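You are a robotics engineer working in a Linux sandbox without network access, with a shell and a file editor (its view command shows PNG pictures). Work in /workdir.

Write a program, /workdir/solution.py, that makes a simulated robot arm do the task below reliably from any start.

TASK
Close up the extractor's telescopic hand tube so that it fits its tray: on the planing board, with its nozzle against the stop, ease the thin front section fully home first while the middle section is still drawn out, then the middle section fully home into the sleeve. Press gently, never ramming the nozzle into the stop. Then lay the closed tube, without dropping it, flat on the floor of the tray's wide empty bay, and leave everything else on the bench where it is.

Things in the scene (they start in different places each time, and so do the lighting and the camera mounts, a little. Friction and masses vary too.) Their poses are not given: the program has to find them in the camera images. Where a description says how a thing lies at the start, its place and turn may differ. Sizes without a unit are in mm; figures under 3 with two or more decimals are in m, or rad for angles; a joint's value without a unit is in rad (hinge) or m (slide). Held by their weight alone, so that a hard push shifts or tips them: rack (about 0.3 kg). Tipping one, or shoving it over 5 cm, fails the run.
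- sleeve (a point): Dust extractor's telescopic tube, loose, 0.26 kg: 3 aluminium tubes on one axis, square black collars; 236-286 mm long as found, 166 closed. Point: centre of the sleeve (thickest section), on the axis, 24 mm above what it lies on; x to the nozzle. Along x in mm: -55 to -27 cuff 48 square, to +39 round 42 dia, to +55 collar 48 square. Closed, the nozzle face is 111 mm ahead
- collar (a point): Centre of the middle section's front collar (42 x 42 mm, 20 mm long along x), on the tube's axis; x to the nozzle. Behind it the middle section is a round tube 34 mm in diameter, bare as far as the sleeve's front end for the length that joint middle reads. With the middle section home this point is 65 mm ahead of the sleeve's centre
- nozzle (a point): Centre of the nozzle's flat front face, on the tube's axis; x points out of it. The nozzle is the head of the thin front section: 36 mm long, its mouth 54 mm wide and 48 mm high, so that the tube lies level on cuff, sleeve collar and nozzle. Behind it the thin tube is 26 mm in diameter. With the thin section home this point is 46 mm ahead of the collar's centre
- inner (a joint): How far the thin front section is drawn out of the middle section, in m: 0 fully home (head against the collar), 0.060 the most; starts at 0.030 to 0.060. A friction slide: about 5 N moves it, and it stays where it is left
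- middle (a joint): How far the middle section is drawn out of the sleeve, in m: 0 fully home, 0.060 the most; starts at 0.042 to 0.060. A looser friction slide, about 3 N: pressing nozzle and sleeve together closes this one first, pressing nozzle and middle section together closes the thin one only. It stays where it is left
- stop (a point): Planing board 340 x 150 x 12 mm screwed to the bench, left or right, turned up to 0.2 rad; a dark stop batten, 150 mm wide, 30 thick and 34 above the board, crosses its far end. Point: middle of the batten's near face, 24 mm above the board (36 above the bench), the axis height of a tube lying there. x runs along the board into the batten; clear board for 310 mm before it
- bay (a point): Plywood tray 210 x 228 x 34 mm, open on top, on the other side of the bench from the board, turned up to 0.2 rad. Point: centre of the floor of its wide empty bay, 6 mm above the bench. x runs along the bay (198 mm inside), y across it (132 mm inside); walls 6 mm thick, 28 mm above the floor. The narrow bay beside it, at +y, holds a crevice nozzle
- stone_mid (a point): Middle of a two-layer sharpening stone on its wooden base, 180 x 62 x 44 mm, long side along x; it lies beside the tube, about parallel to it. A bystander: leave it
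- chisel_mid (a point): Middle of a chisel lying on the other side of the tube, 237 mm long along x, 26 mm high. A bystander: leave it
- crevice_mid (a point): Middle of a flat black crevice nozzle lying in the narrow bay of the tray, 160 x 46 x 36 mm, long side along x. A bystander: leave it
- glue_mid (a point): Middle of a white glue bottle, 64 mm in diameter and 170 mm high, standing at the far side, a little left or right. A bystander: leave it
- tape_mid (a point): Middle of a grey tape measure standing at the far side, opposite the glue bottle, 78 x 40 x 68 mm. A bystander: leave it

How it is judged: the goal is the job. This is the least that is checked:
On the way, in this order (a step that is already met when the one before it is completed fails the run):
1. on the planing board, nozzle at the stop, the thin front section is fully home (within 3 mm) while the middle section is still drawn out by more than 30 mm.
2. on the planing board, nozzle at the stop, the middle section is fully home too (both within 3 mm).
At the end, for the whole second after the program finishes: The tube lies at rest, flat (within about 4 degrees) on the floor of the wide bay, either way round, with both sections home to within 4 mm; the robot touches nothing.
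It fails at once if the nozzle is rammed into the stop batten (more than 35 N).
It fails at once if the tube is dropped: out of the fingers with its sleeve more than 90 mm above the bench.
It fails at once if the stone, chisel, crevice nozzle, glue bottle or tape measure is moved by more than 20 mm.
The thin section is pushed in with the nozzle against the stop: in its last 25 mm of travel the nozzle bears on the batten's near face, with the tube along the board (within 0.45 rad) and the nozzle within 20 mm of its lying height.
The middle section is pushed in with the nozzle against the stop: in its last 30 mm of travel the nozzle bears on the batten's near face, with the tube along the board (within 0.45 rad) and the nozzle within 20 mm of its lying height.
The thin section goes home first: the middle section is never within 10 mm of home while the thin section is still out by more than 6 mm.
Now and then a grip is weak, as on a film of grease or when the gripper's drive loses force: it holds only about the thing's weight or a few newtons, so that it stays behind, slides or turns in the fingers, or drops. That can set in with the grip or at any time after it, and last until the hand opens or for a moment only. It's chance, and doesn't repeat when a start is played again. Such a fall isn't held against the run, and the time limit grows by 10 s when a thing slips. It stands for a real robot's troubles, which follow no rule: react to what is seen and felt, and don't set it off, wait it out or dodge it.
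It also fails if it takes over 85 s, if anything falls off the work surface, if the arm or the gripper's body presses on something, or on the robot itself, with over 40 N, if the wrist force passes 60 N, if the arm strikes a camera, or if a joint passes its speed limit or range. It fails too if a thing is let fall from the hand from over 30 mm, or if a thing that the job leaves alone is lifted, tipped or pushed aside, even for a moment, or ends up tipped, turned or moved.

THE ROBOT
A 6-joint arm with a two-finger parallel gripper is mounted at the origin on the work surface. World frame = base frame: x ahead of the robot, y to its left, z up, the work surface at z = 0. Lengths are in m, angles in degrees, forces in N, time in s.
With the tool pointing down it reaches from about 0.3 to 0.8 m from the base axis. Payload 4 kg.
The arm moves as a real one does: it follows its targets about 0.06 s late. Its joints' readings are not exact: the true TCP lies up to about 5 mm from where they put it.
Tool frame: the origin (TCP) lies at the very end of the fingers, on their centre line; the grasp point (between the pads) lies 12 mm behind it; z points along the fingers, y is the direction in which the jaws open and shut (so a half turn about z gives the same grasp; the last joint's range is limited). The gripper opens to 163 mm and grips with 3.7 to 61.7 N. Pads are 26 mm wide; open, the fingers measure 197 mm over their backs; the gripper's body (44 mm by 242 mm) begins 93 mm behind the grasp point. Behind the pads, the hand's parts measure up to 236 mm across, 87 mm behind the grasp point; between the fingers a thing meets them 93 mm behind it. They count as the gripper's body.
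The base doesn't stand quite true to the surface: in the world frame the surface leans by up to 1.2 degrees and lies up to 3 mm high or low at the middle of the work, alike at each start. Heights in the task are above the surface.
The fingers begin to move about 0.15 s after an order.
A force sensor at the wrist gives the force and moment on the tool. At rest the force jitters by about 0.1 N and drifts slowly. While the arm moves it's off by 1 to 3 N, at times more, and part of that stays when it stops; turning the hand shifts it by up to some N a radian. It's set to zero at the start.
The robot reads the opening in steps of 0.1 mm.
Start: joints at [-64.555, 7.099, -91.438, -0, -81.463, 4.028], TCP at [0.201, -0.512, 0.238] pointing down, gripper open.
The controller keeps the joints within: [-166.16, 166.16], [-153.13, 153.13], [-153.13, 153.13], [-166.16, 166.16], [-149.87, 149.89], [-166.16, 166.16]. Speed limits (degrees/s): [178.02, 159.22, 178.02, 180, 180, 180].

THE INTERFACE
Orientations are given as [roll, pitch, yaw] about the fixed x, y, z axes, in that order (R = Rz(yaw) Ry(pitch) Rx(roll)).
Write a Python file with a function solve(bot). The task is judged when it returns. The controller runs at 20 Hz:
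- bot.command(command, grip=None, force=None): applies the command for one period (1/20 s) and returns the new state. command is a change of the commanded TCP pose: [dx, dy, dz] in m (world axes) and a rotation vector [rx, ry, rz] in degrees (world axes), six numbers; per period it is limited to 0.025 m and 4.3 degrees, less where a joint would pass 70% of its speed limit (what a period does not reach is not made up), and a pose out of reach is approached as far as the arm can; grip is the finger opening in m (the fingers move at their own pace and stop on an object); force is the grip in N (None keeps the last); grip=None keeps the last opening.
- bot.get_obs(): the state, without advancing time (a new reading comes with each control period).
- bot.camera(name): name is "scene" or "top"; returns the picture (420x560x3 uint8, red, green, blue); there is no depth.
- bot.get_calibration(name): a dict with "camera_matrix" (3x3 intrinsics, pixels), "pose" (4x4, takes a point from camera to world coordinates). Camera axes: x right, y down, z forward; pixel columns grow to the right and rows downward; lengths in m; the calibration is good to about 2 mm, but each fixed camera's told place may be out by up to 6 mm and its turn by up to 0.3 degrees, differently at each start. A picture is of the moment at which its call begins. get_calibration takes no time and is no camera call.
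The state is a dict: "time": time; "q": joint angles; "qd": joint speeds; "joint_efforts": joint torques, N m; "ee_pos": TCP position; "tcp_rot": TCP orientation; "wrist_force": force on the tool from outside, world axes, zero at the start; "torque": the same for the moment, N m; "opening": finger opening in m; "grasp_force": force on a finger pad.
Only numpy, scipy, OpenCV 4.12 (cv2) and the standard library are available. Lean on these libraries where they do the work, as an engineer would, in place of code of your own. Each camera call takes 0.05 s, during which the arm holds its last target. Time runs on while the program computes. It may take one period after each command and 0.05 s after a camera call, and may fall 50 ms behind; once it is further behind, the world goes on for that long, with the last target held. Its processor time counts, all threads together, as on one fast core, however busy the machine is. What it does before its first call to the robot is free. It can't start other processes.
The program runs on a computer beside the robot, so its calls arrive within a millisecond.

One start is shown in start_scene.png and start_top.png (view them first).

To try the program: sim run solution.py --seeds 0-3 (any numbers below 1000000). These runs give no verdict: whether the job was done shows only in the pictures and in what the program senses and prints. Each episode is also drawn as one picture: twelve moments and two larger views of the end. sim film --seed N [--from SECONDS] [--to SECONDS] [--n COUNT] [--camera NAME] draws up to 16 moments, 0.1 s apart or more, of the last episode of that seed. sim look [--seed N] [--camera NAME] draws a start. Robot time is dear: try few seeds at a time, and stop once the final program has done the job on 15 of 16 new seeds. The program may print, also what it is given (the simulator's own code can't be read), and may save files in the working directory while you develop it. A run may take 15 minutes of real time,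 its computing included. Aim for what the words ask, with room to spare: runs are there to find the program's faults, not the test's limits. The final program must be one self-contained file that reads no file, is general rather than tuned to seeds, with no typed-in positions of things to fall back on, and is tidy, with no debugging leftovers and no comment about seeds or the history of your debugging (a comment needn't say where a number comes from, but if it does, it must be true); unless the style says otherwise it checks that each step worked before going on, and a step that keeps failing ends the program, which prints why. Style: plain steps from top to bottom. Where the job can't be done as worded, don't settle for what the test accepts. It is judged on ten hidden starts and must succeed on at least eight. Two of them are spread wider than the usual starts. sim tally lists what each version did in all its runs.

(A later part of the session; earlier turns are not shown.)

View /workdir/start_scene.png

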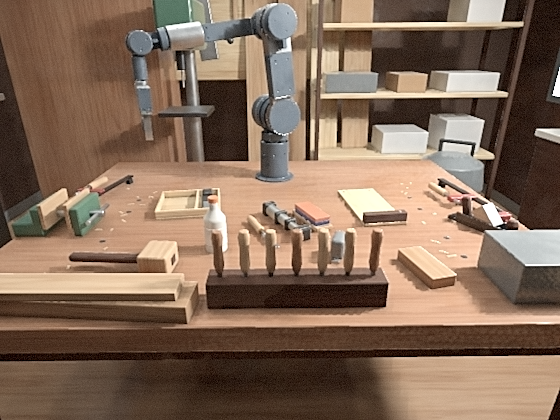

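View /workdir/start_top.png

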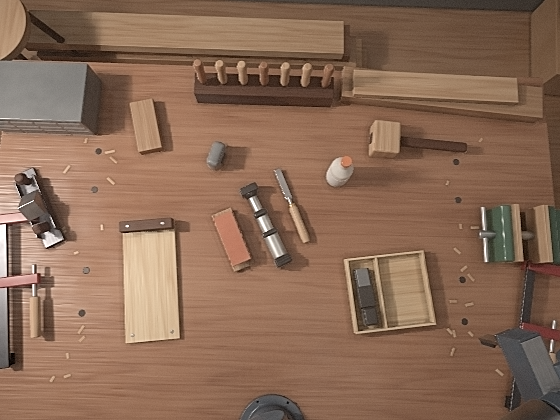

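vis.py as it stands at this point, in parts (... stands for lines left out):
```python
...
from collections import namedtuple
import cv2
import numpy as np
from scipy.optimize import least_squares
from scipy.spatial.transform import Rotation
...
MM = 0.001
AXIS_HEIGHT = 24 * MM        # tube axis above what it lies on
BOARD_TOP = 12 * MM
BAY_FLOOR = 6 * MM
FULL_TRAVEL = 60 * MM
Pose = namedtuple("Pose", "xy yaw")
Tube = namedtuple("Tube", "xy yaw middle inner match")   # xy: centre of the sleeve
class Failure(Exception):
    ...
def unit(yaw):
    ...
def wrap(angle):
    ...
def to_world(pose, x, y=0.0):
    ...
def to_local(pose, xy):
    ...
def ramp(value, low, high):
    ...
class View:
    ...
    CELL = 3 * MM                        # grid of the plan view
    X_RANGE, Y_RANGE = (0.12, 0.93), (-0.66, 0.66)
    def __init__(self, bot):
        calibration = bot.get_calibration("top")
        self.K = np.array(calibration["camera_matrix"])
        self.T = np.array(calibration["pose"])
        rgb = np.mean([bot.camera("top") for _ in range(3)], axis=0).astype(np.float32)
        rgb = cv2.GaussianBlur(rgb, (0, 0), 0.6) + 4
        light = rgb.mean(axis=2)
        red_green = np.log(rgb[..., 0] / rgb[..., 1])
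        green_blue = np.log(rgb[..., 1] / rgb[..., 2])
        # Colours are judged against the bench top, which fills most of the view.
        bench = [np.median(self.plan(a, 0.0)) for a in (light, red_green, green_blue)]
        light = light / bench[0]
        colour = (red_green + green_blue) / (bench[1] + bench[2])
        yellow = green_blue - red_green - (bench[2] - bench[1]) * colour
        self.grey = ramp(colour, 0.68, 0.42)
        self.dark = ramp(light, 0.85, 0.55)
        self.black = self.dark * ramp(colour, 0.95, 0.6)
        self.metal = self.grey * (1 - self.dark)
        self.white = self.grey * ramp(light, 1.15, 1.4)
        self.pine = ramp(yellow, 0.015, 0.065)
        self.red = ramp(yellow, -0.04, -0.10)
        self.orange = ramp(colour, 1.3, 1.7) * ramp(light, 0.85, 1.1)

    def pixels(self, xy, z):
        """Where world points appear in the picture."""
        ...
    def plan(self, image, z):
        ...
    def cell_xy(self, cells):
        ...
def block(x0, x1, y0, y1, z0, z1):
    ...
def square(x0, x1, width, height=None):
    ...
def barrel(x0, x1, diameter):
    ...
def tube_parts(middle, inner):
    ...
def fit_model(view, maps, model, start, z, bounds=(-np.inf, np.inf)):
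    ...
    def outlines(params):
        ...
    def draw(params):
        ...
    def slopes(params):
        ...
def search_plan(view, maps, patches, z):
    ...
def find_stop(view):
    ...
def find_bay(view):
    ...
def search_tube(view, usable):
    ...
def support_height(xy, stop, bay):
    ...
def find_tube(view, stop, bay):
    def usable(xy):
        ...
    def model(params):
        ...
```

```bash
cd /workdir; python3 - <<'E'
s=open('vis.py').read()
s=s.replace('''        self.grey = ramp(colour, 0.68, 0.42)
        self.dark = ramp(light, 0.85, 0.55)
        self.black = self.dark * ramp(colour, 0.95, 0.6)
        self.metal = self.grey * (1 - self.dark)
        self.white = self.grey * ramp(light, 1.15, 1.4)
        self.pine = ramp(yellow, 0.015, 0.065)
''','''        self.pine = ramp(yellow, 0.015, 0.065)
        self.grey = ramp(colour + 0.2 * self.pine, 0.68, 0.42)
        self.dark = ramp(light, 0.85, 0.55)
        self.black = self.dark * ramp(colour + 0.2 * self.pine, 0.95, 0.6)
        self.white = self.grey * ramp(light, 1.15, 1.4)
''')
open('vis.py','w').write(s)
E
cat vis.py > exp.py; cat >> exp.py <<'E'
import pickle
class Arm:
    def __init__(s,bot):
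        s.bot=bot; s.o=bot.get_obs(); s.pos=np.array(s.o['ee_pos']); s.yaw=np.radians(s.o['tcp_rot'][2]); s.log=[]; s.tag=''
    def step(s,pos=None,yaw=None,grip=None,force=None):
        pos=s.pos if pos is None else np.array(pos); yaw=s.yaw if yaw is None else yaw
        s.o=s.bot.command([*(pos-s.pos),0,0,np.degrees(yaw-s.yaw)],grip,force); s.pos=pos; s.yaw=yaw
        s.log.append((s.tag,pos.copy(),yaw,s.o))
    def wait(s,n):
        for _ in range(n): s.step()
    def move(s,p,yaw=None,v=.3):
        yaw=s.yaw if yaw is None else yaw; p0,y0=s.pos,s.yaw; p=np.array(p); d=np.linalg.norm(p-p0)
        T=max(1.57*d/v,1.57*abs(yaw-y0)/1.3,np.sqrt(5*d/1.2),.15); n=int(np.ceil(T*20))
        for k in range(1,n+1):
            a=.5-.5*np.cos(np.pi*k/n); s.step(p0+a*(p-p0),y0+a*(yaw-y0))
        s.wait(5)
    def guard(s,d,v,L,F):
        d=np.array(d); f0=s.o['wrist_force'].copy()
        for k in range(int(L/v*20)):
            s.step(s.pos+d*v/20)
            if -(s.o['wrist_force']-f0)@d>F: break
        s.wait(5)
def solve(bot):
    a=Arm(bot); v=View(bot); stop,_=find_stop(v); bay,_=find_bay(v); t=find_tube(v,stop,bay); print(stop,bay,t,bot.get_obs()['time'])
    pics={}
    def pic(n): pics[n]={c:(np.array([bot.camera(c) for _ in range(2)]),bot.get_calibration(c)) for c in('top','scene')}
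    try:
        gx=.055+t.middle/2; g=to_world(t,gx)
        a.tag='go'; a.step(grip=.072,force=40); a.move([*g,.2],t.yaw); a.move([*g,.025])
        a.tag='touch'; a.guard([0,0,-1],.012,.04,4); print('bench',a.o['ee_pos']); a.move(a.o['ee_pos']+[0,0,.009])
        a.tag='close'; a.step(grip=0.0); a.wait(25); z0=a.pos[2]; pic('grip')
        a.tag='lift'; a.move(a.pos+[0,0,.065],v=.15)
        a.tag='carry'; g=to_world(stop,-(.111+t.middle+t.inner-gx)-.025); a.move([*g,a.pos[2]],stop.yaw); pic('carry')
        a.tag='down'; a.move([*g,z0+.03]); a.guard([0,0,-1],.012,.04,5); print('board',a.o['ee_pos']); a.move(a.pos+[0,0,.002])
        d=np.r_[unit(stop.yaw),0]
        a.tag='push1'; a.guard(d,.02,t.inner+.01,11);a.guard(d,.005,.04,6); a.move(a.pos-d*.002)
        a.tag='open'; a.step(grip=.08); a.wait(15); p=a.pos.copy(); a.move(p+[0,0,.15]); a.move([.4,-.1*np.sign(p[1]),p[2]+.15]); pic('thin')
        t=find_tube(View(bot),stop,bay); print(t,to_local(stop,to_world(t,.111+t.middle+t.inner)))
        g=to_world(t,.006); a.tag='go2'; a.move([*g,a.pos[2]]); a.move([*g,p[2]-.001]); a.tag='close2'; a.step(grip=0); a.wait(25); a.move(a.pos+[0,0,.001])
        a.tag='push2'; a.guard(d,.02,t.middle-.008,10);a.guard(d,.005,.04,8); a.move(a.pos-d*.01)
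        a.tag='lift2'; a.move(a.pos+[0,0,.055],v=.15); g=to_world(bay,-.022); a.tag='carry2'; a.move([*g,a.pos[2]],bay.yaw); pic('over')
        a.tag='down2'; a.move([*g,z0+.025],v=.05); a.guard([0,0,-1],.012,.04,5); print('bay',a.o['ee_pos'])
        a.tag='open2'; a.step(grip=.07); a.wait(15); p=a.pos.copy(); a.move(p+[0,0,.15]); a.move([.4,-.1*np.sign(p[1]),p[2]+.15]); pic('end')
        t=find_tube(View(bot),stop,bay); print(t,to_local(bay,to_world(t,.028)))
    finally:
        pickle.dump((a.log,pics),open('/workdir/log.pk','wb'))
E
sim run exp.py --seeds 0
cat > pl.py <<'E'
import pickle,numpy as np,sys
log,pics=pickle.load(open('log.pk','rb'))
np.set_printoptions(suppress=True,linewidth=200,precision=2,floatmode='fixed')
for k,(tag,p,y,o) in enumerate(log):
    near=any(log[j][0]!=tag for j in range(k,min(k+22,len(log)))) and tag in('touch','down','push1','push2','down2')
    if near or k%5==0: print(tag,'%.2f'%o['time'],p*1000,(o['ee_pos']-p)*1000,o['wrist_force'],o['torque']*10,'%.1f %.1f'%(o['opening']*1000,o['grasp_force']))
E
python3 pl.py | cut -c1-150 > l.txt; head -c 29000 l.txt
```

```text
seed 0: ran (55.48 s, 2.13 s of it while the program computed)
  peaks (forces smoothed over 0.04 s; joint_speed as a share of its limit): {'wrist_N': 31.51, 'joint_speed': 0.24}
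  printed:
    Pose(xy=array([ 0.54450187, -0.23688108]), yaw=np.float64(0.01490546566227777)) Pose(xy=array([0.42768257, 0.3945218 ]), yaw=np.float64(-0.15917509154507864)) Tube(xy=array([ 0.43797527, -0.00516964]), yaw=np.float64(0.6475343133230163), middle=np.float64(0.05628900241202342), inner=np.float64(0.053369275350157556), match=np.float32(0.87336916)) 1.1583
    bench [ 0.50433838  0.0449802  -0.00159001]
    board [ 0.38212708 -0.23939241  0.01846158]
    Tube(xy=array([ 0.37756221, -0.23874816]), yaw=np.float64(-0.018965566045941795), middle=np.float64(0.06011775882929299), inner=np.float64(0.003156190448036128), match=np.float32(0.8068801)) (np.float64(0.007225045503986638), np.float64(-0.005280360327685733))
    bay [0.40603334 0.39800758 0.01773498]
    Tube(xy=array([0.40457358, 0.40570858]), yaw=np.float64(-0.15745130149697673), middle=np.float64(-0.001999931277299656), inner=np.float64(-0.001999437563974247), match=np.float32(0.67600405)) (np.float64(0.003409960277549447), np.float64(0.007430768859093286))
seed 0 drawn, picture: /workdir/pics/film_13_0.png
1 run
go 1.21 [ 200.82 -511.93  238.20] [ 0.03 -0.06  0.32] [-0.10 -0.16 -0.16] [-0.04  0.03 -0.10] 163.3 0.0
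go 1.46 [ 204.97 -504.32  237.68] [-2.08 -5.24  2.75] [-0.25 -0.63 -0.49] [-0.27  0.17 -0.01] 142.0 0.0
go 1.71 [ 217.20 -481.88  236.14] [-3.59 -6.30  1.06] [ 0.29  0.32 -0.33] [-0.17  0.16  0.05] 93.1 0.0
go 1.96 [ 236.83 -445.85  233.67] [-4.78 -8.81  1.16] [ 0.54 -1.52 -0.30] [-0.06  0.34  0.00] 72.2 0.0
go 2.21 [ 262.79 -398.20  230.40] [ -6.24 -11.09   1.34] [-3.52 -0.53  0.15] [-0.09  0.58  0.04] 72.0 0.0
go 2.46 [ 293.67 -341.54  226.51] [ -7.41 -12.86   1.59] [-2.18 -0.02 -0.94] [-0.11  0.66  0.05] 72.0 0.0
go 2.71 [ 327.77 -278.97  222.22] [ -8.16 -13.90   1.80] [-2.57  0.99 -1.55] [-0.16  0.78  0.08] 72.0 0.0
go 2.96 [ 363.22 -213.90  217.76] [ -8.39 -14.13   1.93] [-3.30 -0.59  1.03] [-0.25  0.97  0.07] 72.0 0.0
go 3.21 [ 398.09 -149.91  213.37] [ -8.75 -13.30   2.38] [-3.69 -2.58  0.44] [-0.37  0.94  0.25] 72.0 0.0
go 3.46 [430.47 -90.49 209.29] [ -9.64 -11.72   0.58] [-3.07 -1.46  0.24] [-0.40  1.18  0.34] 72.0 0.0
go 3.71 [458.58 -38.90 205.75] [-8.57 -9.86  0.46] [-3.67 -3.66  0.11] [-0.64  1.24  0.29] 72.0 0.0
go 3.96 [480.90   2.06 202.94] [-7.16 -7.35  0.24] [-3.86 -1.47 -0.58] [-0.77  1.26  0.37] 72.0 0.0
go 4.21 [496.19  30.12 201.02] [-3.62 -4.63  0.54] [-2.36 -3.20  0.58] [-0.84  1.06  0.37] 72.0 0.0
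go 4.46 [503.62  43.76 200.08] [-1.17 -1.70  0.14] [-2.83 -2.51 -0.58] [-0.90  1.13  0.39] 72.0 0.0
go 4.71 [504.29  44.98 200.00] [-0.06 -0.02  0.22] [-3.79 -3.23 -0.02] [-1.10  1.40  0.47] 72.0 0.0
go 4.96 [504.29  44.98 189.45] [2.56 0.42 9.73] [-3.40 -3.16  1.48] [-1.08  1.27  0.44] 72.0 0.0
go 5.21 [504.29  44.98 133.98] [ 2.14  0.35 18.22] [-3.09 -5.05 -0.66] [-1.09  1.39  0.42] 72.0 0.0
go 5.46 [504.29  44.98  64.64] [ 0.84  0.14 15.65] [-4.82 -3.54  0.25] [-1.06  1.37  0.40] 72.0 0.0
go 5.71 [504.29  44.98  26.19] [-0.88 -0.16  2.93] [-3.06 -4.42 -0.15] [-1.08  1.25  0.39] 72.0 0.0
go 5.96 [504.29  44.98  25.00] [-0.15 -0.04 -0.19] [-3.25 -2.99  0.06] [-1.14  1.17  0.46] 72.0 0.0
touch 6.21 [504.29  44.98  22.60] [1.49 0.24 2.97] [-3.75 -3.30  0.09] [-1.15  1.22  0.39] 72.0 0.0
touch 6.46 [504.29  44.98  19.60] [0.51 0.07 1.67] [-3.73 -3.28 -0.38] [-1.05  1.41  0.48] 72.0 0.0
touch 6.71 [504.29  44.98  16.60] [0.11 0.01 1.04] [-3.31 -2.93  0.11] [-1.04  1.26  0.38] 72.0 0.0
touch 6.96 [504.29  44.98  13.60] [ 0.05 -0.00  0.98] [-3.89 -3.16  0.15] [-1.07  1.34  0.40] 72.0 0.0
touch 7.21 [504.29  44.98  10.60] [ 0.02 -0.00  0.94] [-3.77 -2.91  0.09] [-0.99  1.27  0.38] 72.0 0.0
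touch 7.46 [504.29  44.98   7.60] [ 0.01 -0.00  0.93] [-3.66 -2.87  0.00] [-1.18  1.25  0.43] 72.0 0.0
touch 7.71 [504.29  44.98   4.60] [ 0.01 -0.01  0.93] [-3.64 -2.71 -0.11] [-1.02  1.26  0.46] 72.0 0.0
touch 7.96 [504.29  44.98   1.60] [ 0.01 -0.01  0.93] [-3.68 -3.04 -0.05] [-1.18  1.28  0.46] 72.0 0.0
touch 8.06 [504.29  44.98   0.40] [ 0.01 -0.01  0.93] [-3.39 -2.89 -0.26] [-1.07  1.26  0.36] 72.0 0.0
touch 8.11 [504.29  44.98  -0.20] [ 0.01 -0.01  0.93] [-3.42 -3.08  0.18] [-1.05  1.25  0.39] 72.0 0.0
touch 8.16 [504.29  44.98  -0.80] [ 0.00 -0.00  0.92] [-3.82 -3.17  0.02] [-1.08  1.27  0.42] 72.0 0.0
touch 8.21 [504.29  44.98  -1.40] [ 0.02 -0.01  0.93] [-4.06 -2.83  0.40] [-1.12  1.34  0.42] 72.0 0.0
touch 8.26 [504.29  44.98  -2.00] [ 0.01 -0.01  0.93] [-3.19 -3.34  0.12] [-1.14  1.36  0.40] 72.0 0.0
touch 8.31 [504.29  44.98  -2.60] [ 0.05 -0.00  1.09] [-7.41 -3.83 15.33] [ 2.97 14.04  2.06] 72.0 7.3
touch 8.36 [504.29  44.98  -2.60] [ 0.05 -0.01  1.01] [-9.12 -4.36 31.45] [ 8.34 22.47  2.72] 72.0 15.6
touch 8.41 [504.29  44.98  -2.60] [ 0.05 -0.01  1.01] [-9.13 -4.42 31.32] [ 8.06 22.17  2.72] 72.0 15.5
touch 8.46 [504.29  44.98  -2.60] [ 0.05 -0.01  1.01] [-8.92 -4.24 31.27] [ 7.99 22.13  2.79] 72.0 15.5
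touch 8.51 [504.29  44.98  -2.60] [ 0.04 -0.00  1.01] [-9.02 -4.27 31.15] [ 8.01 22.16  2.78] 72.0 15.5
touch 8.56 [504.29  44.98  -2.60] [ 0.05 -0.00  1.01] [-8.88 -4.26 31.39] [ 8.00 22.14  2.81] 72.0 15.5
touch 8.61 [504.29  44.98  -1.64] [ 0.04 -0.00  0.05] [-9.10 -4.42 31.33] [ 7.98 22.09  2.73] 72.0 15.5
touch 8.66 [504.31  44.98   0.86] [ 0.01 -0.01 -2.39] [-5.53 -4.03 20.35] [ 5.34 11.60  1.23] 72.0 10.3
touch 8.71 [504.32  44.98   3.95] [-0.14 -0.02 -5.02] [-3.75 -3.78 -0.24] [-1.08  1.42  0.43] 72.0 0.0
touch 8.76 [504.33  44.98   6.45] [-1.04 -0.17 -5.97] [-2.60 -2.75 -0.58] [-1.17  1.45  0.36] 72.0 0.0
touch 8.81 [504.34  44.98   7.41] [-1.83 -0.30 -4.67] [-3.68 -3.09 -0.63] [-1.12  1.62  0.49] 72.0 0.0
touch 8.86 [504.34  44.98   7.41] [-1.66 -0.27 -2.53] [-4.17 -3.17 -0.63] [-1.13  1.39  0.38] 72.0 0.0
touch 8.91 [504.34  44.98   7.41] [-1.16 -0.19 -1.22] [-3.61 -3.56  0.40] [-1.11  1.25  0.48] 72.0 0.0
touch 8.96 [504.34  44.98   7.41] [-1.05 -0.17 -0.80] [-3.52 -3.39  0.22] [-1.11  1.30  0.45] 72.0 0.0
touch 9.01 [504.34  44.98   7.41] [-1.21 -0.20 -0.80] [-3.72 -3.21  0.07] [-1.08  1.33  0.44] 72.0 0.0
touch 9.06 [504.34  44.98   7.41] [-1.32 -0.22 -0.81] [-3.98 -3.28 -0.14] [-1.14  1.38  0.40] 72.0 0.0
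close 9.21 [504.34  44.98   7.41] [-0.70 -0.11 -0.28] [-4.02 -3.67 -0.32] [-1.14  1.29  0.47] 72.0 0.0
close 9.46 [504.34  44.98   7.41] [-0.17 -0.04  0.17] [-3.11 -5.90 -0.49] [-5.33  0.40  1.21] 33.5 39.8
close 9.71 [504.34  44.98   7.41] [-0.19 -0.03  0.17] [-3.39 -3.23 -1.14] [-1.64  0.81  0.68] 33.5 39.8
close 9.96 [504.34  44.98   7.41] [-0.04 -0.00  0.26] [-3.70 -3.43 -2.12] [-1.38  1.57  0.34] 33.5 39.8
close 10.21 [504.34  44.98   7.41] [ 0.02 -0.00  0.30] [-3.75 -3.23 -2.30] [-1.35  1.58  0.29] 33.5 39.8
lift 10.66 [504.34  44.98  10.63] [-0.42 -0.07 -2.73] [-2.66 -3.79 -2.69] [-0.90  0.32  0.54] 33.5 39.8
lift 10.91 [504.34  44.98  39.91] [-0.87 -0.14 -8.66] [-2.19 -4.18 -3.58] [-0.32  0.32  0.35] 33.5 39.8
lift 11.16 [504.34  44.98  69.19] [ 1.53  0.26 -1.66] [-4.53 -2.28 -2.88] [-0.48  0.41  0.41] 33.5 39.8
lift 11.41 [504.34  44.98  72.41] [1.04 0.18 1.91] [-3.61 -3.37 -3.24] [-0.39  0.47  0.40] 33.5 39.8
carry 11.66 [501.86  39.22  72.41] [2.93 4.56 0.96] [-2.92 -2.80 -2.13] [ 0.65 -0.18  0.52] 33.5 39.8
carry 11.91 [487.44   5.71  72.41] [ 3.16  9.99 -0.59] [-2.19 -2.72 -2.00] [0.21 0.04 0.39] 33.5 39.8
carry 12.16 [463.18 -50.67  72.41] [ 5.21 13.97  0.53] [-3.05 -2.01 -4.59] [0.07 0.15 0.41] 33.5 39.8
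carry 12.41 [ 434.47 -117.39   72.41] [ 5.39 15.08  0.69] [-5.02 -0.53 -3.35] [-0.34  0.22  0.30] 33.5 39.8
carry 12.66 [ 407.69 -179.61   72.41] [ 4.26 12.61  0.79] [-3.63 -2.97 -2.53] [-0.64  0.18  0.25] 33.5 39.8
carry 12.91 [ 388.81 -223.50   72.41] [-0.21  8.05  0.03] [-3.65 -2.14 -3.95] [-0.84  0.52  0.27] 33.5 39.8
carry 13.16 [ 382.01 -239.30   72.41] [-1.45  0.71  0.12] [-3.08 -2.02 -2.62] [-1.08  0.20  0.23] 33.5 39.8
carry 13.41 [ 382.01 -239.30   72.41] [-0.90 -0.39  0.16] [-3.35 -1.45 -3.20] [-0.40  0.11  0.26] 33.5 39.8
down 13.86 [ 382.01 -239.30   48.21] [ 4.21 -2.45 11.91] [-3.60 -1.45 -2.06] [-0.68 -0.62  0.26] 33.5 39.8
down 14.11 [ 382.01 -239.30   37.41] [-2.61  1.20 -3.58] [-3.03 -1.24 -2.43] [-0.58 -0.32  0.31] 33.5 39.8
down 14.36 [ 382.01 -239.30   36.21] [-0.57  0.27  0.56] [-3.22 -1.47 -3.12] [-0.43 -0.08  0.24] 33.5 39.8
down 14.61 [ 382.01 -239.30   33.21] [ 0.83 -0.44  2.29] [-3.17 -1.62 -2.74] [-0.43 -0.01  0.26] 33.5 39.8
down 14.86 [ 382.01 -239.30   30.21] [ 1.03 -0.55  1.74] [-3.54 -1.54 -3.30] [-0.42 -0.02  0.18] 33.5 39.8
down 15.11 [ 382.01 -239.30   27.21] [ 0.56 -0.31  1.36] [-3.40 -0.89 -2.69] [-0.37  0.14  0.28] 33.5 39.8
down 15.36 [ 382.01 -239.30   24.21] [ 0.16 -0.11  1.02] [-3.01 -1.67 -3.27] [-0.42  0.04  0.30] 33.5 39.8
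down 15.56 [ 382.01 -239.30   21.81] [ 0.08 -0.07  0.96] [-3.30 -1.93 -2.94] [-0.44 -0.02  0.28] 33.5 39.8
down 15.61 [ 382.01 -239.30   21.21] [ 0.07 -0.05  0.96] [-2.91 -1.53 -3.01] [-0.39 -0.02  0.24] 33.5 39.8
down 15.66 [ 382.01 -239.30   20.61] [ 0.06 -0.05  0.95] [-2.41 -1.54 -3.44] [-0.38 -0.09  0.21] 33.5 39.8
down 15.71 [ 382.01 -239.30   20.01] [ 0.05 -0.05  0.94] [-2.62 -1.10 -2.51] [-0.40 -0.09  0.22] 33.5 39.8
down 15.76 [ 382.01 -239.30   19.41] [ 0.06 -0.05  0.95] [-2.29 -1.15 -2.56] [-0.32  0.13  0.26] 33.5 39.8
down 15.81 [ 382.01 -239.30   18.81] [ 0.08 -0.06  0.97] [-2.91 -1.27 -2.05] [-0.43  0.57  0.17] 33.5 39.8
down 15.86 [ 382.01 -239.30   18.21] [ 0.13 -0.08  1.02] [-2.74 -0.97 -1.90] [-0.22  0.95  0.17] 33.5 39.8
down 15.91 [ 382.01 -239.30   17.61] [ 0.15 -0.10  1.09] [-4.38  0.89  4.43] [1.52 4.26 0.16] 33.5 39.8
down 15.96 [ 382.01 -239.30   17.61] [ 0.12 -0.08  0.87] [-5.11  1.82 17.75] [3.05 5.16 0.21] 33.5 39.8
down 16.01 [ 382.01 -239.30   17.61] [ 0.12 -0.08  0.84] [-5.16  1.92 19.43] [3.06 5.24 0.24] 33.5 39.8
down 16.06 [ 382.01 -239.30   17.61] [ 0.11 -0.08  0.84] [-4.97  1.76 19.26] [3.00 5.13 0.21] 33.5 39.8
down 16.11 [ 382.01 -239.30   17.61] [ 0.12 -0.09  0.85] [-5.21  1.74 19.17] [3.06 5.21 0.21] 33.5 39.8
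down 16.16 [ 382.01 -239.30   17.61] [ 0.12 -0.09  0.85] [-5.10  2.00 19.28] [3.08 5.23 0.21] 33.5 39.8
down 16.21 [ 382.01 -239.30   18.11] [ 0.12 -0.09  0.35] [-5.30  1.82 19.29] [3.08 5.20 0.25] 33.5 39.8
down 16.26 [ 382.01 -239.30   19.11] [ 0.12 -0.09 -0.65] [-5.06  1.97 19.33] [2.98 5.26 0.22] 33.5 39.8
down 16.31 [ 382.01 -239.30   19.61] [ 0.13 -0.09 -1.09] [-5.04  1.35 15.58] [3.05 5.02 0.21] 33.5 39.8
down 16.36 [ 382.01 -239.30   19.61] [ 0.14 -0.10 -0.98] [-4.82  1.28  8.56] [2.84 5.15 0.16] 33.5 39.8
down 16.41 [ 382.01 -239.30   19.61] [ 0.15 -0.10 -0.95] [-5.12  1.12  7.08] [2.71 5.11 0.16] 33.5 39.8
down 16.46 [ 382.01 -239.30   19.61] [ 0.15 -0.10 -0.95] [-4.98  1.05  7.06] [2.69 5.22 0.25] 33.5 39.8
down 16.51 [ 382.01 -239.30   19.61] [ 0.15 -0.10 -0.95] [-5.11  1.22  6.93] [2.73 5.18 0.22] 33.5 39.8
down 16.56 [ 382.01 -239.30   19.61] [ 0.15 -0.10 -0.95] [-5.13  1.09  6.97] [2.71 5.17 0.21] 33.5 39.8
push1 16.61 [ 383.01 -239.29   19.61] [-0.84 -0.11 -0.95] [-5.17  0.56  6.78] [1.32 5.67 0.09] 33.5 39.8
push1 16.86 [ 388.01 -239.21   19.61] [-2.95  0.23 -1.02] [-6.90 -1.48  9.65] [-2.41  9.41 -0.24] 33.5 39.8
push1 17.11 [ 393.00 -239.14   19.61] [-2.90  0.21 -1.06] [-7.32 -0.95 10.24] [-2.54  9.54 -0.22] 33.5 39.8
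push1 17.36 [ 398.00 -239.06   19.61] [-2.94  0.22 -1.10] [-7.50 -1.69  8.61] [-2.54  9.30 -0.32] 33.5 39.8
push1 17.61 [ 403.00 -238.99   19.61] [-2.95  0.23 -1.14] [-7.13 -0.57  7.96] [-2.51  9.16 -0.22] 33.5 39.8
push1 17.86 [ 408.00 -238.92   19.61] [-2.97  0.23 -1.17] [-6.72 -0.68  7.56] [-2.43  8.75 -0.27] 33.5 39.8
push1 18.11 [ 413.00 -238.84   19.61] [-3.94  0.27 -1.26] [-11.96  -2.31  11.94] [-5.59 17.91 -0.60] 33.5 39.8
push1 18.36 [ 418.00 -238.77   19.61] [-3.96  0.16 -1.28] [-11.34  -2.91  11.11] [-6.13 17.26 -0.55] 33.5 39.8
push1 18.61 [ 423.00 -238.69   19.61] [-3.94  0.09 -1.32] [-11.49  -2.96   9.57] [-7.25 16.92 -0.68] 33.5 39.8
push1 18.86 [ 428.00 -238.62   19.61] [-3.93  0.03 -1.35] [-10.88  -3.10   8.92] [-8.15 16.55 -1.07] 33.5 39.9
push1 19.11 [ 433.00 -238.54   19.61] [-3.92 -0.02 -1.38] [-10.99  -4.49   8.54] [-8.72 16.15 -1.30] 33.5 39.9
push1 19.36 [ 438.00 -238.47   19.61] [-3.93 -0.06 -1.42] [-11.11  -4.70   6.86] [-9.07 15.96 -1.49] 33.5 39.9
push1 19.61 [ 443.00 -238.39   19.61] [-3.94 -0.07 -1.46] [-10.14  -3.69   7.03] [-8.85 15.41 -1.53] 33.5 39.9
push1 19.86 [ 445.00 -238.36   19.61] [-2.43 -0.09 -1.51] [-10.34  -3.97   9.36] [-8.50 15.35 -1.56] 33.5 39.9
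push1 20.11 [ 445.75 -238.35   19.61] [-3.10 -0.09 -1.47] [-9.84 -4.91  6.62] [-9.50 14.86 -1.39] 33.5 39.9
push1 20.36 [ 447.00 -238.33   19.61] [-3.07 -0.07 -1.50] [-10.51  -4.50   6.89] [-9.30 15.19 -1.52] 33.5 39.9
push1 20.61 [ 448.25 -238.32   19.61] [-3.08 -0.08 -1.51] [-9.85 -4.44  6.84] [-9.27 15.05 -1.52] 33.5 39.9
push1 20.86 [ 449.50 -238.30   19.61] [-3.08 -0.08 -1.51] [-10.01  -4.65   7.05] [-9.19 14.95 -1.51] 33.5 39.9
push1 21.11 [ 450.75 -238.28   19.61] [-3.09 -0.08 -1.52] [-9.86 -4.55  7.05] [-9.19 14.88 -1.43] 33.5 39.9
push1 21.36 [ 452.00 -238.26   19.61] [-3.10 -0.08 -1.54] [-10.20  -4.20   7.06] [-8.96 14.86 -1.36] 33.5 39.9
push1 21.61 [ 453.25 -238.24   19.61] [-3.10 -0.08 -1.54] [-10.13  -4.14   6.26] [-9.23 14.85 -1.38] 33.5 39.9
push1 21.86 [ 454.50 -238.22   19.61] [-3.10 -0.08 -1.56] [-9.79 -4.50  6.66] [-8.98 14.79 -1.26] 33.5 39.9
push1 22.11 [ 455.75 -238.20   19.61] [-3.11 -0.08 -1.56] [-9.94 -4.50  6.39] [-9.08 14.72 -1.28] 33.5 39.9
push1 22.36 [ 457.00 -238.19   19.61] [-3.11 -0.08 -1.57] [-10.18  -3.94   6.36] [-8.99 14.68 -1.24] 33.5 39.9
push1 22.61 [ 458.25 -238.17   19.61] [-3.12 -0.08 -1.58] [-10.49  -4.45   6.32] [-9.15 14.53 -1.27] 33.5 39.9
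push1 22.86 [ 459.50 -238.15   19.61] [-3.12 -0.08 -1.59] [-9.53 -4.06  5.94] [-8.92 14.54 -1.15] 33.5 39.9
push1 23.11 [ 460.75 -238.13   19.61] [-3.13 -0.09 -1.60] [-10.06  -4.35   6.19] [-8.91 14.53 -1.08] 33.5 39.9
push1 23.36 [ 462.00 -238.11   19.61] [-3.13 -0.09 -1.61] [-9.81 -4.29  5.97] [-8.88 14.50 -0.96] 33.5 39.9
push1 23.61 [ 463.25 -238.09   19.61] [-3.14 -0.08 -1.63] [-9.72 -4.46  5.69] [-9.04 14.45 -1.05] 33.5 39.9
push1 23.86 [ 464.50 -238.07   19.61] [-3.14 -0.09 -1.63] [-9.76 -4.39  5.65] [-8.94 14.39 -0.96] 33.5 39.9
push1 24.01 [ 465.25 -238.06   19.61] [-3.15 -0.08 -1.64] [-10.22  -4.43   5.70] [-8.93 14.34 -0.97] 33.5 39.9
push1 24.06 [ 465.50 -238.06   19.61] [-3.18 -0.08 -1.65] [-11.06  -4.54   5.64] [-9.22 17.00 -0.97] 33.5 39.9
push1 24.11 [ 465.75 -238.06   19.61] [-3.42 -0.07 -1.66] [-11.45  -4.32   7.06] [-9.37 17.75 -1.02] 33.5 39.9
push1 24.16 [ 466.00 -238.05   19.61] [-3.67 -0.07 -1.66] [-12.73  -4.59   8.25] [-9.64 19.93 -0.99] 33.5 39.9
push1 24.21 [ 466.25 -238.05   19.61] [-3.91 -0.08 -1.67] [-13.75  -4.56   8.80] [-9.70 21.95 -0.92] 33.5 39.9
push1 24.26 [ 466.50 -238.04   19.61] [-4.16 -0.07 -1.68] [-14.65  -4.69   9.60] [-9.97 24.09 -0.99] 33.5 39.9
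push1 24.31 [ 466.75 -238.04   19.61] [-4.40 -0.07 -1.68] [-16.03  -4.82  10.58] [-10.13  26.18  -0.92] 33.5 39.8
< truncated lines 143-145 >
....07 -1.72] [-18.14  -4.56  13.15] [-9.78 30.14 -0.90] 33.5 39.8
push1 24.51 [ 467.00 -238.04   19.61] [-4.64 -0.07 -1.71] [-18.05  -4.62  13.24] [-9.78 30.07 -0.87] 33.5 39.8
push1 24.56 [ 467.00 -238.04   19.61] [-4.64 -0.07 -1.71] [-18.09  -4.41  13.05] [-9.71 30.09 -0.97] 33.5 39.8
push1 24.61 [ 467.00 -238.04   19.61] [-4.64 -0.07 -1.71] [-17.89  -4.30  13.23] [-9.72 30.05 -0.82] 33.5 39.8
push1 24.66 [ 466.50 -238.04   19.61] [-4.14 -0.06 -1.71] [-17.99  -4.22  13.02] [-9.76 30.11 -0.77] 33.5 39.8
push1 24.71 [ 465.50 -238.06   19.61] [-3.14 -0.05 -1.71] [-18.04  -4.53  13.07] [-9.72 30.09 -0.84] 33.5 39.8
push1 24.76 [ 465.00 -238.07   19.61] [-2.64 -0.04 -1.69] [-18.07  -4.47  11.26] [-9.93 29.61 -0.87] 33.5 39.8
push1 24.81 [ 465.00 -238.07   19.61] [-2.65 -0.03 -1.63] [-14.71  -5.79   6.57] [-12.32  22.83  -0.96] 33.5 39.9
push1 24.86 [ 465.00 -238.07   19.61] [-2.66 -0.03 -1.62] [-12.25  -6.42   5.12] [-13.51  19.16  -0.89] 33.5 39.9
push1 24.91 [ 465.00 -238.07   19.61] [-2.66 -0.02 -1.62] [-12.69  -6.48   5.20] [-13.48  19.10  -0.92] 33.5 39.9
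push1 24.96 [ 465.00 -238.07   19.61] [-2.65 -0.03 -1.62] [-12.74  -6.45   5.07] [-13.62  19.04  -0.89] 33.5 39.9
push1 25.01 [ 465.00 -238.07   19.61] [-2.65 -0.03 -1.62] [-12.77  -6.41   5.30] [-13.60  19.08  -0.88] 33.5 39.9
open 25.11 [ 465.00 -238.07   19.61] [-2.65 -0.03 -1.62] [-12.57  -6.51   4.91] [-13.56  19.19  -0.89] 33.5 39.9
open 25.36 [ 465.00 -238.07   19.61] [-1.28 -0.44 -1.47] [-3.40 -1.35 -0.09] [-0.45  1.15  0.26] 64.4 0.0
open 25.61 [ 465.00 -238.07   19.61] [-0.46 -0.18 -0.24] [-3.01 -1.51  0.02] [-0.42  1.10  0.24] 79.9 0.0
open 25.86 [ 465.00 -238.07   21.05] [-0.29 -0.03 -1.47] [-3.34 -1.16 -0.01] [-0.40  1.21  0.32] 80.0 0.0
open 26.11 [ 465.00 -238.07   65.91] [ -2.83   1.13 -17.92] [-2.05 -2.59  0.15] [-0.45  1.11  0.30] 80.0 0.0
open 26.36 [ 465.00 -238.07  136.28] [ -0.12  -0.02 -14.02] [-3.45 -3.49  0.46] [-0.59  1.09  0.26] 80.0 0.0
open 26.61 [ 465.00 -238.07  169.61] [ 1.62 -0.75  1.23] [-3.45 -0.79  2.19] [-0.57  1.20  0.24] 80.0 0.0
open 26.86 [ 465.00 -238.07  169.61] [ 0.73 -0.37  1.32] [-3.78 -1.34 -0.11] [-0.49  1.28  0.25] 80.0 0.0
open 27.11 [ 462.11 -223.06  169.61] [ 1.20 -6.43 -1.48] [-1.64 -1.25 -0.76] [-0.93  0.96  0.26] 80.0 0.0
open 27.36 [ 453.97 -180.71  169.61] [  1.23 -11.01   0.18] [-3.78 -1.02 -0.73] [-0.92  1.09  0.15] 80.0 0.0
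open 27.61 [ 442.01 -118.53  169.61] [  2.30 -14.80   0.49] [-2.55 -1.10  1.23] [-0.66  1.14  0.20] 80.0 0.0
open 27.86 [428.37 -47.56 169.61] [  2.96 -15.77   0.76] [-3.56 -2.07  0.17] [-0.47  1.12  0.22] 80.0 0.0
open 28.11 [415.46  19.59 169.61] [  2.50 -13.58   0.92] [-3.30 -1.43 -0.27] [-0.31  1.31  0.25] 80.0 0.0
open 28.36 [405.57  71.01 169.61] [ 1.55 -8.76  0.83] [-4.17 -0.46  0.71] [-0.27  1.24  0.27] 80.0 0.0
open 28.61 [400.47  97.57 169.61] [-0.06 -2.55  0.77] [-3.05 -1.24 -0.84] [-0.08  1.20  0.21] 80.0 0.0
open 28.86 [400.00 100.00 169.61] [-1.48  0.07 -0.75] [-3.33 -1.04 -0.07] [-0.47  1.17  0.30] 80.0 0.0
go2 29.98 [399.72  94.23 169.61] [0.67 3.79 0.29] [-2.62 -0.14 -0.55] [0.01 1.14 0.24] 80.0 0.0
go2 30.23 [398.08  60.36 169.61] [ 1.48 10.26  0.82] [-2.83 -1.11 -1.11] [-0.16  1.16  0.28] 80.0 0.0
go2 30.48 [395.25   2.17 169.61] [ 1.62 14.78  1.25] [-3.59 -0.81  0.21] [-0.19  1.20  0.33] 80.0 0.0
go2 30.73 [391.78 -69.43 169.61] [ 0.06 16.44  0.87] [-5.26  0.00  0.73] [-0.38  1.14  0.31] 80.0 0.0
go2 30.98 [ 388.31 -141.04  169.61] [-2.15 15.45  0.29] [-3.46 -1.16  1.13] [-0.49  1.04  0.29] 80.0 0.0
go2 31.23 [ 385.48 -199.22  169.61] [-2.46 11.33 -0.01] [-2.17 -0.04 -0.28] [-0.66  1.06  0.27] 80.0 0.0
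go2 31.48 [ 383.84 -233.09  169.61] [-2.37  4.91 -0.22] [-4.39 -1.93  1.25] [-0.83  1.08  0.28] 80.0 0.0
go2 31.73 [ 383.56 -238.86  169.61] [-0.79 -0.24  0.06] [-2.81 -0.96  0.27] [-0.40  1.04  0.27] 80.0 0.0
go2 31.98 [ 383.56 -238.86  163.86] [ 0.48 -0.90  5.77] [-3.61 -0.82  0.41] [-0.23  1.44  0.26] 80.0 0.0
go2 32.23 [ 383.56 -238.86  108.84] [ 2.97 -2.16 20.55] [-3.39 -1.51 -0.35] [-0.42  1.32  0.25] 80.0 0.0
go2 32.48 [ 383.56 -238.86   40.72] [ 0.77 -1.05 14.71] [-2.51  0.64  2.18] [-0.37  1.16  0.25] 80.0 0.0
go2 32.73 [ 383.56 -238.86   18.61] [-1.25 -0.01 -1.36] [-3.17 -1.02 -0.97] [-0.21  1.23  0.25] 80.0 0.0
close2 32.98 [ 383.56 -238.86   18.61] [ 0.53 -0.80  1.30] [-3.28 -1.26  0.27] [-0.49  1.12  0.27] 80.0 0.0
close2 33.23 [ 383.56 -238.86   18.61] [ 0.86 -0.57  1.38] [-3.05 -1.26  0.32] [-0.46  1.20  0.31] 58.7 0.0
close2 33.48 [ 383.56 -238.86   18.61] [ 0.92 -0.44  1.33] [-2.77 -1.34  1.34] [-1.06  0.61  0.41] 41.4 40.0
close2 33.73 [ 383.56 -238.86   18.61] [ 0.93 -0.44  1.32] [-2.57 -1.23  4.50] [-0.84  0.14  0.37] 41.4 40.0
close2 33.98 [ 383.56 -238.86   18.61] [ 0.92 -0.44  1.30] [-2.30 -1.17  7.44] [-0.52 -0.25  0.38] 41.4 40.0
close2 34.23 [ 383.56 -238.86   18.61] [ 0.93 -0.43  1.31] [-2.27 -1.18  7.37] [-0.56 -0.28  0.38] 41.4 40.0
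close2 34.48 [ 383.56 -238.86   19.61] [ 0.61 -0.27  0.35] [-2.24 -1.51 -0.57] [-0.93 -0.19  0.19] 41.4 40.0
push2 34.73 [ 385.56 -238.83   19.61] [-1.72  0.15  0.33] [-3.73 -3.75  4.13] [-6.16  2.19 -0.05] 41.4 40.0
push2 34.98 [ 390.56 -238.76   19.61] [-3.26  0.74  0.29] [-10.43  -2.56  10.42] [-4.99 14.35 -0.66] 41.4 40.0
push2 35.23 [ 395.56 -238.68   19.61] [-3.27  0.71  0.24] [-9.79 -2.76 10.17] [-6.03 13.73 -0.95] 41.4 40.0
push2 35.48 [ 400.56 -238.61   19.61] [-3.28  0.69  0.20] [-10.15  -3.42   9.31] [-6.58 13.30 -1.13] 41.4 40.0
push2 35.73 [ 405.56 -238.53   19.61] [-3.29  0.67  0.16] [-9.71 -2.88  8.58] [-6.55 12.92 -1.32] 41.4 40.0
push2 35.98 [ 410.56 -238.46   19.61] [-3.32  0.68  0.11] [-9.02 -3.06  8.19] [-6.33 12.23 -1.43] 41.4 40.0
push2 36.23 [ 415.56 -238.38   19.61] [-3.34  0.69  0.08] [-9.39 -3.08  6.58] [-6.16 11.86 -1.32] 41.4 40.0
push2 36.48 [ 420.56 -238.31   19.61] [-3.37  0.70  0.04] [-8.49 -3.04  6.43] [-6.08 11.50 -1.16] 41.4 40.0
push2 36.73 [ 425.56 -238.24   19.61] [-3.40  0.72 -0.00] [-8.92 -2.69  5.81] [-5.98 11.18 -1.08] 41.4 40.0
push2 36.98 [ 430.56 -238.16   19.61] [-3.43  0.72 -0.05] [-8.00 -2.70  5.77] [-5.88 10.80 -1.03] 41.4 40.0
push2 37.23 [ 435.56 -238.09   19.61] [-3.45  0.73 -0.09] [-8.35 -3.15  5.17] [-5.78 10.44 -0.96] 41.4 40.0
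push2 37.48 [ 435.56 -238.09   19.61] [-1.99  0.72 -0.11] [-8.66 -3.08  7.01] [-5.65 11.04 -0.77] 41.4 40.0
push2 37.73 [ 436.81 -238.07   19.61] [-2.65  0.75 -0.10] [-8.24 -3.06  4.88] [-5.64 10.18 -0.90] 41.4 40.0
push2 37.98 [ 438.06 -238.05   19.61] [-2.59  0.74 -0.12] [-8.02 -3.17  4.54] [-5.90 10.10 -0.89] 41.4 40.0
push2 38.23 [ 439.30 -238.03   19.61] [-2.59  0.72 -0.12] [-8.04 -3.57  4.51] [-6.08  9.88 -1.07] 41.4 40.0
push2 38.48 [ 440.55 -238.01   19.61] [-2.60  0.75 -0.13] [-7.90 -2.72  4.33] [-5.59  9.91 -0.84] 41.4 40.0
push2 38.73 [ 441.80 -237.99   19.61] [-2.62  0.75 -0.15] [-7.98 -2.55  4.19] [-5.52  9.92 -0.80] 41.4 40.0
push2 38.98 [ 443.05 -237.98   19.61] [-2.61  0.75 -0.15] [-7.61 -2.47  4.03] [-5.57  9.67 -0.80] 41.4 40.0
push2 39.23 [ 444.30 -237.96   19.61] [-2.62  0.74 -0.16] [-8.35 -2.47  3.68] [-5.73  9.72 -0.80] 41.4 40.0
push2 39.48 [ 445.55 -237.94   19.61] [-2.63  0.75 -0.17] [-8.17 -2.82  3.97] [-5.51  9.64 -0.71] 41.4 40.0
push2 39.68 [ 446.55 -237.92   19.61] [-2.26  0.69 -0.16] [-7.00 -1.56  1.58] [-2.91  8.16 -0.20] 41.4 40.0
push2 39.73 [ 446.80 -237.92   19.61] [-2.32  0.72 -0.19] [-11.68  -4.54   4.37] [-8.97 17.34 -0.07] 41.4 40.0
push2 39.78 [ 447.05 -237.92   19.61] [-2.57  0.71 -0.20] [-13.98  -3.96   7.61] [-8.19 21.21  0.06] 41.4 40.0
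push2 39.83 [ 447.30 -237.91   19.61] [-2.82  0.71 -0.20] [-14.79  -3.06   8.65] [-7.16 23.36  0.27] 41.4 40.0
push2 39.88 [ 447.55 -237.91   19.61] [-3.06  0.71 -0.20] [-15.93  -3.00   9.82] [-6.71 25.08  0.43] 41.4 40.0
push2 39.93 [ 447.80 -237.90   19.61] [-3.28  0.73 -0.21] [-17.36  -4.51  10.62] [-10.60  28.27   0.48] 41.4 40.0
push2 39.98 [ 447.80 -237.90   19.61] [-3.27  0.75 -0.22] [-18.44  -4.85  11.07] [-11.61  30.12   0.56] 41.4 40.0
push2 40.03 [ 447.80 -237.90   19.61] [-3.26  0.74 -0.21] [-18.68  -4.57  11.44] [-11.44  30.61   0.61] 41.4 40.0
push2 40.08 [ 447.80 -237.90   19.61] [-3.27  0.74 -0.21] [-18.69  -4.88  11.48] [-11.49  30.55   0.58] 41.4 40.0
push2 40.13 [ 447.80 -237.90   19.61] [-3.27  0.74 -0.22] [-18.52  -4.71  11.29] [-11.50  30.46   0.53] 41.4 40.0
push2 40.18 [ 447.80 -237.90   19.61] [-3.27  0.75 -0.22] [-18.42  -4.67  11.25] [-11.51  30.50   0.60] 41.4 40.0
push2 40.23 [ 446.85 -237.92   19.61] [-2.31  0.76 -0.21] [-18.49  -4.78  11.48] [-11.57  30.56   0.62] 41.4 40.0
push2 40.28 [ 444.35 -237.96   19.61] [ 0.18  0.80 -0.20] [-16.88  -5.17   7.78] [-12.38  27.05   0.53] 41.4 40.0
push2 40.33 [ 441.26 -238.00   19.61] [ 3.14  0.99 -0.12] [-4.45 -2.57 -0.65] [-4.13  3.16 -0.35] 41.4 40.0
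push2 40.38 [ 438.76 -238.04   19.61] [ 4.93  1.22 -0.13] [-2.11 -1.25 -1.32] [-1.08 -1.81  0.26] 41.4 40.0
push2 40.43 [ 437.81 -238.05   19.61] [ 3.48  1.68 -0.11] [-2.59 -1.21 -1.31] [-0.96 -0.89  0.40] 41.4 40.0
push2 40.48 [ 437.81 -238.05   19.61] [ 1.02  2.06 -0.01] [-2.89 -1.60 -1.95] [-0.43  0.74  0.35] 41.4 40.0
push2 40.53 [ 437.81 -238.05   19.61] [-0.11  2.06  0.22] [-3.22 -1.15 -2.38] [-0.20  1.38  0.27] 41.4 40.0
push2 40.58 [ 437.81 -238.05   19.61] [-0.10  1.70  0.40] [-2.58 -1.38 -2.80] [-0.54  0.71  0.22] 41.4 40.0
push2 40.63 [ 437.81 -238.05   19.61] [-0.06  1.37  0.39] [-3.04 -1.27 -2.48] [-0.44  0.94  0.24] 41.4 40.0
push2 40.68 [ 437.81 -238.05   19.61] [-0.14  1.13  0.37] [-2.82 -1.68 -2.73] [-0.41  1.25  0.31] 41.4 40.0
lift2 40.73 [ 437.81 -238.05   20.55] [-0.24  0.92 -0.56] [-3.31 -1.33 -2.68] [-0.23  1.30  0.24] 41.4 40.0
lift2 40.98 [ 437.81 -238.05   47.11] [ -2.50   1.24 -10.98] [-3.75 -2.66 -4.51] [-0.30  1.48  0.25] 41.4 40.0
lift2 41.23 [ 437.81 -238.05   73.67] [ 1.92 -0.77 -0.05] [-3.25 -1.71 -1.52] [-0.40  1.17  0.27] 41.4 40.0
lift2 41.48 [ 437.81 -238.05   74.61] [ 1.14 -0.42  1.84] [-2.92 -0.59 -3.43] [-0.31  1.42  0.21] 41.4 40.0
carry2 41.73 [ 437.53 -232.48   74.61] [ 0.52 -4.92  0.43] [-3.02 -2.11 -2.81] [-1.23  1.11  0.23] 41.4 40.0
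carry2 41.98 [ 436.41 -210.15   74.61] [-1.05 -6.82 -0.36] [-2.80 -2.46 -3.45] [-0.79  1.22  0.29] 41.4 40.0
carry2 42.23 [ 434.50 -171.95   74.61] [ 0.03 -9.52  0.49] [-1.97 -0.79 -1.62] [-0.70  1.28  0.23] 41.4 40.0
carry2 42.48 [ 431.89 -119.97   74.61] [  0.00 -12.49   0.51] [-3.70 -3.34 -3.34] [-0.61  1.22  0.24] 41.4 40.0
carry2 42.73 [428.74 -57.05  74.61] [  0.24 -14.82   0.67] [-2.58 -1.88 -1.92] [-0.55  1.27  0.18] 41.4 40.0
carry2 42.98 [425.22  13.37  74.61] [  0.64 -16.22   0.83] [-1.92  0.27 -2.81] [-0.45  1.29  0.17] 41.4 40.0
carry2 43.23 [421.51  87.43  74.61] [ -1.71 -17.21   0.13] [-3.24 -1.46 -1.61] [-0.51  1.54  0.23] 41.4 40.0
carry2 43.48 [417.82 161.09  74.61] [ -2.20 -17.21   0.21] [-2.10 -0.42 -2.18] [-0.16  1.28  0.15] 41.4 40.0
carry2 43.73 [414.36 230.31  74.61] [ -2.07 -16.02   0.12] [-3.88  0.03 -2.62] [-0.10  1.29  0.26] 41.4 40.0
carry2 43.98 [411.30 291.30  74.61] [ -1.24 -13.30   0.09] [-1.65 -1.33 -1.13] [-0.15  1.23  0.21] 41.4 40.0
carry2 44.23 [408.83 340.73  74.61] [ -1.35 -10.41   0.07] [-1.18 -0.37 -2.51] [-0.11  1.29  0.23] 41.4 40.0
carry2 44.48 [407.07 375.89  74.61] [-0.77 -6.61  0.33] [-2.46  0.47 -3.27] [0.03 1.14 0.19] 41.4 40.0
carry2 44.73 [406.12 394.87  74.61] [-0.12 -2.73  0.04] [-2.82 -1.02 -3.91] [0.01 1.27 0.28] 41.4 40.0
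carry2 44.98 [405.96 398.01  74.61] [-0.13 -0.03  0.21] [-2.68 -0.78 -3.31] [-0.35  1.16  0.21] 41.4 40.0
down2 45.43 [405.96 398.01  74.04] [-0.15 -0.04  0.78] [-2.94 -1.15 -3.21] [-0.34  1.21  0.14] 41.4 40.0
down2 45.68 [405.96 398.01  67.99] [0.82 1.03 4.24] [-3.25 -0.76 -2.83] [-0.15  1.05  0.22] 41.4 40.0
down2 45.93 [405.96 398.01  57.17] [0.10 0.22 3.17] [-3.50 -0.61 -3.28] [-0.26  1.18  0.15] 41.4 40.0
down2 46.18 [405.96 398.01  45.15] [-0.08  0.02  2.71] [-2.81 -1.01 -2.85] [-0.30  1.22  0.22] 41.4 40.0
down2 46.43 [405.96 398.01  35.88] [-0.17 -0.07  1.66] [-2.45 -0.08 -3.93] [-0.37  1.23  0.30] 41.4 40.0
down2 46.68 [405.96 398.01  32.41] [-0.15 -0.06  0.30] [-3.08 -0.80 -3.20] [-0.35  1.19  0.26] 41.4 40.0
down2 46.93 [405.96 398.01  32.41] [-0.01 -0.10  0.18] [-2.65 -0.80 -2.82] [-0.37  1.10  0.23] 41.4 40.0
down2 47.18 [405.96 398.01  29.41] [0.22 0.15 1.39] [-2.86 -0.83 -3.04] [-0.22  1.27  0.20] 41.4 40.0
down2 47.43 [405.96 398.01  26.41] [-0.02 -0.10  0.85] [-2.56 -0.81 -2.89] [-0.27  1.19  0.18] 41.4 40.0
down2 47.48 [405.96 398.01  25.81] [ 0.01 -0.07  0.89] [-3.19 -0.84 -2.89] [-0.28  1.22  0.23] 41.4 40.0
down2 47.53 [405.96 398.01  25.21] [ 0.03 -0.06  0.93] [-2.78 -1.31 -3.32] [-0.28  1.15  0.17] 41.4 40.0
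down2 47.58 [405.96 398.01  24.61] [ 0.04 -0.04  0.95] [-3.00 -1.32 -2.66] [-0.30  1.22  0.21] 41.4 40.0
down2 47.63 [405.96 398.01  24.01] [ 0.04 -0.05  0.95] [-3.16 -0.95 -3.25] [-0.33  1.25  0.22] 41.4 40.0
down2 47.68 [405.96 398.01  23.41] [ 0.04 -0.04  0.96] [-3.02 -0.68 -2.57] [-0.32  1.21  0.20] 41.4 40.0
down2 47.73 [405.96 398.01  22.81] [ 0.03 -0.06  0.94] [-3.13 -0.75 -2.97] [-0.34  1.25  0.19] 41.4 40.0
down2 47.78 [405.96 398.01  22.21] [ 0.02 -0.06  0.93] [-2.70 -0.71 -3.09] [-0.36  1.22  0.23] 41.4 40.0
down2 47.83 [405.96 398.01  21.61] [ 0.03 -0.06  0.92] [-2.73 -0.56 -3.10] [-0.25  1.18  0.22] 41.4 40.0
down2 47.88 [405.96 398.01  21.01] [ 0.03 -0.06  0.93] [-2.34  0.14 -3.40] [-0.26  1.11  0.20] 41.4 40.0
down2 47.93 [405.96 398.01  20.41] [ 0.03 -0.06  0.93] [-2.16 -0.49 -2.76] [-0.22  1.06  0.14] 41.4 40.0
down2 47.98 [405.96 398.01  19.81] [ 0.03 -0.06  0.92] [-2.35 -0.67 -3.13] [-0.30  1.15  0.23] 41.4 40.0
down2 48.03 [405.96 398.01  19.21] [ 0.03 -0.06  0.92] [-2.44 -0.70 -2.49] [-0.26  1.09  0.16] 41.4 40.0
down2 48.08 [405.96 398.01  18.61] [ 0.03 -0.06  0.93] [-2.84 -0.86 -3.32] [-0.33  1.22  0.16] 41.4 40.0
down2 48.13 [405.96 398.01  18.01] [ 0.03 -0.06  0.93] [-2.91 -1.11 -2.90] [-0.40  1.21  0.24] 41.4 40.0
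down2 48.18 [405.96 398.01  17.41] [ 0.03 -0.06  0.93] [-2.69 -1.17 -3.09] [-0.33  1.23  0.22] 41.4 40.0
down2 48.23 [405.96 398.01  16.81] [ 0.06 -0.02  1.04] [-5.27 -1.97  6.05] [-4.59  6.09  0.16] 41.4 40.0
down2 48.28 [405.96 398.01  16.81] [0.07 0.01 0.93] [-6.83 -0.56 17.37] [-4.06  9.14  0.20] 41.4 40.0
down2 48.33 [405.96 398.01  16.81] [0.07 0.00 0.93] [-6.44 -0.74 17.46] [-3.93  8.98  0.18] 41.4 40.0
down2 48.38 [405.96 398.01  16.81] [0.07 0.00 0.92] [-6.63 -0.67 17.25] [-3.98  8.94  0.21] 41.4 40.0
down2 48.43 [405.96 398.01  16.81] [0.07 0.01 0.93] [-6.60 -0.64 17.20] [-4.04  8.94  0.20] 41.4 40.0
down2 48.48 [405.96 398.01  16.81] [ 0.07 -0.00  0.92] [-6.46 -0.47 17.25] [-3.96  8.97  0.16] 41.4 40.0
open2 48.68 [405.96 398.01  16.81] [0.13 0.07 0.64] [-3.01 -0.94  0.07] [-0.02  1.17  0.28] 45.8 0.0
open2 48.93 [405.96 398.01  16.81] [0.18 0.11 0.40] [-2.63 -0.74  0.36] [-0.25  0.99  0.26] 69.7 0.0
open2 49.18 [405.96 398.01  16.81] [0.17 0.10 0.37] [-2.91 -0.47  0.00] [-0.29  1.00  0.26] 70.1 0.0
open2 49.43 [405.
```

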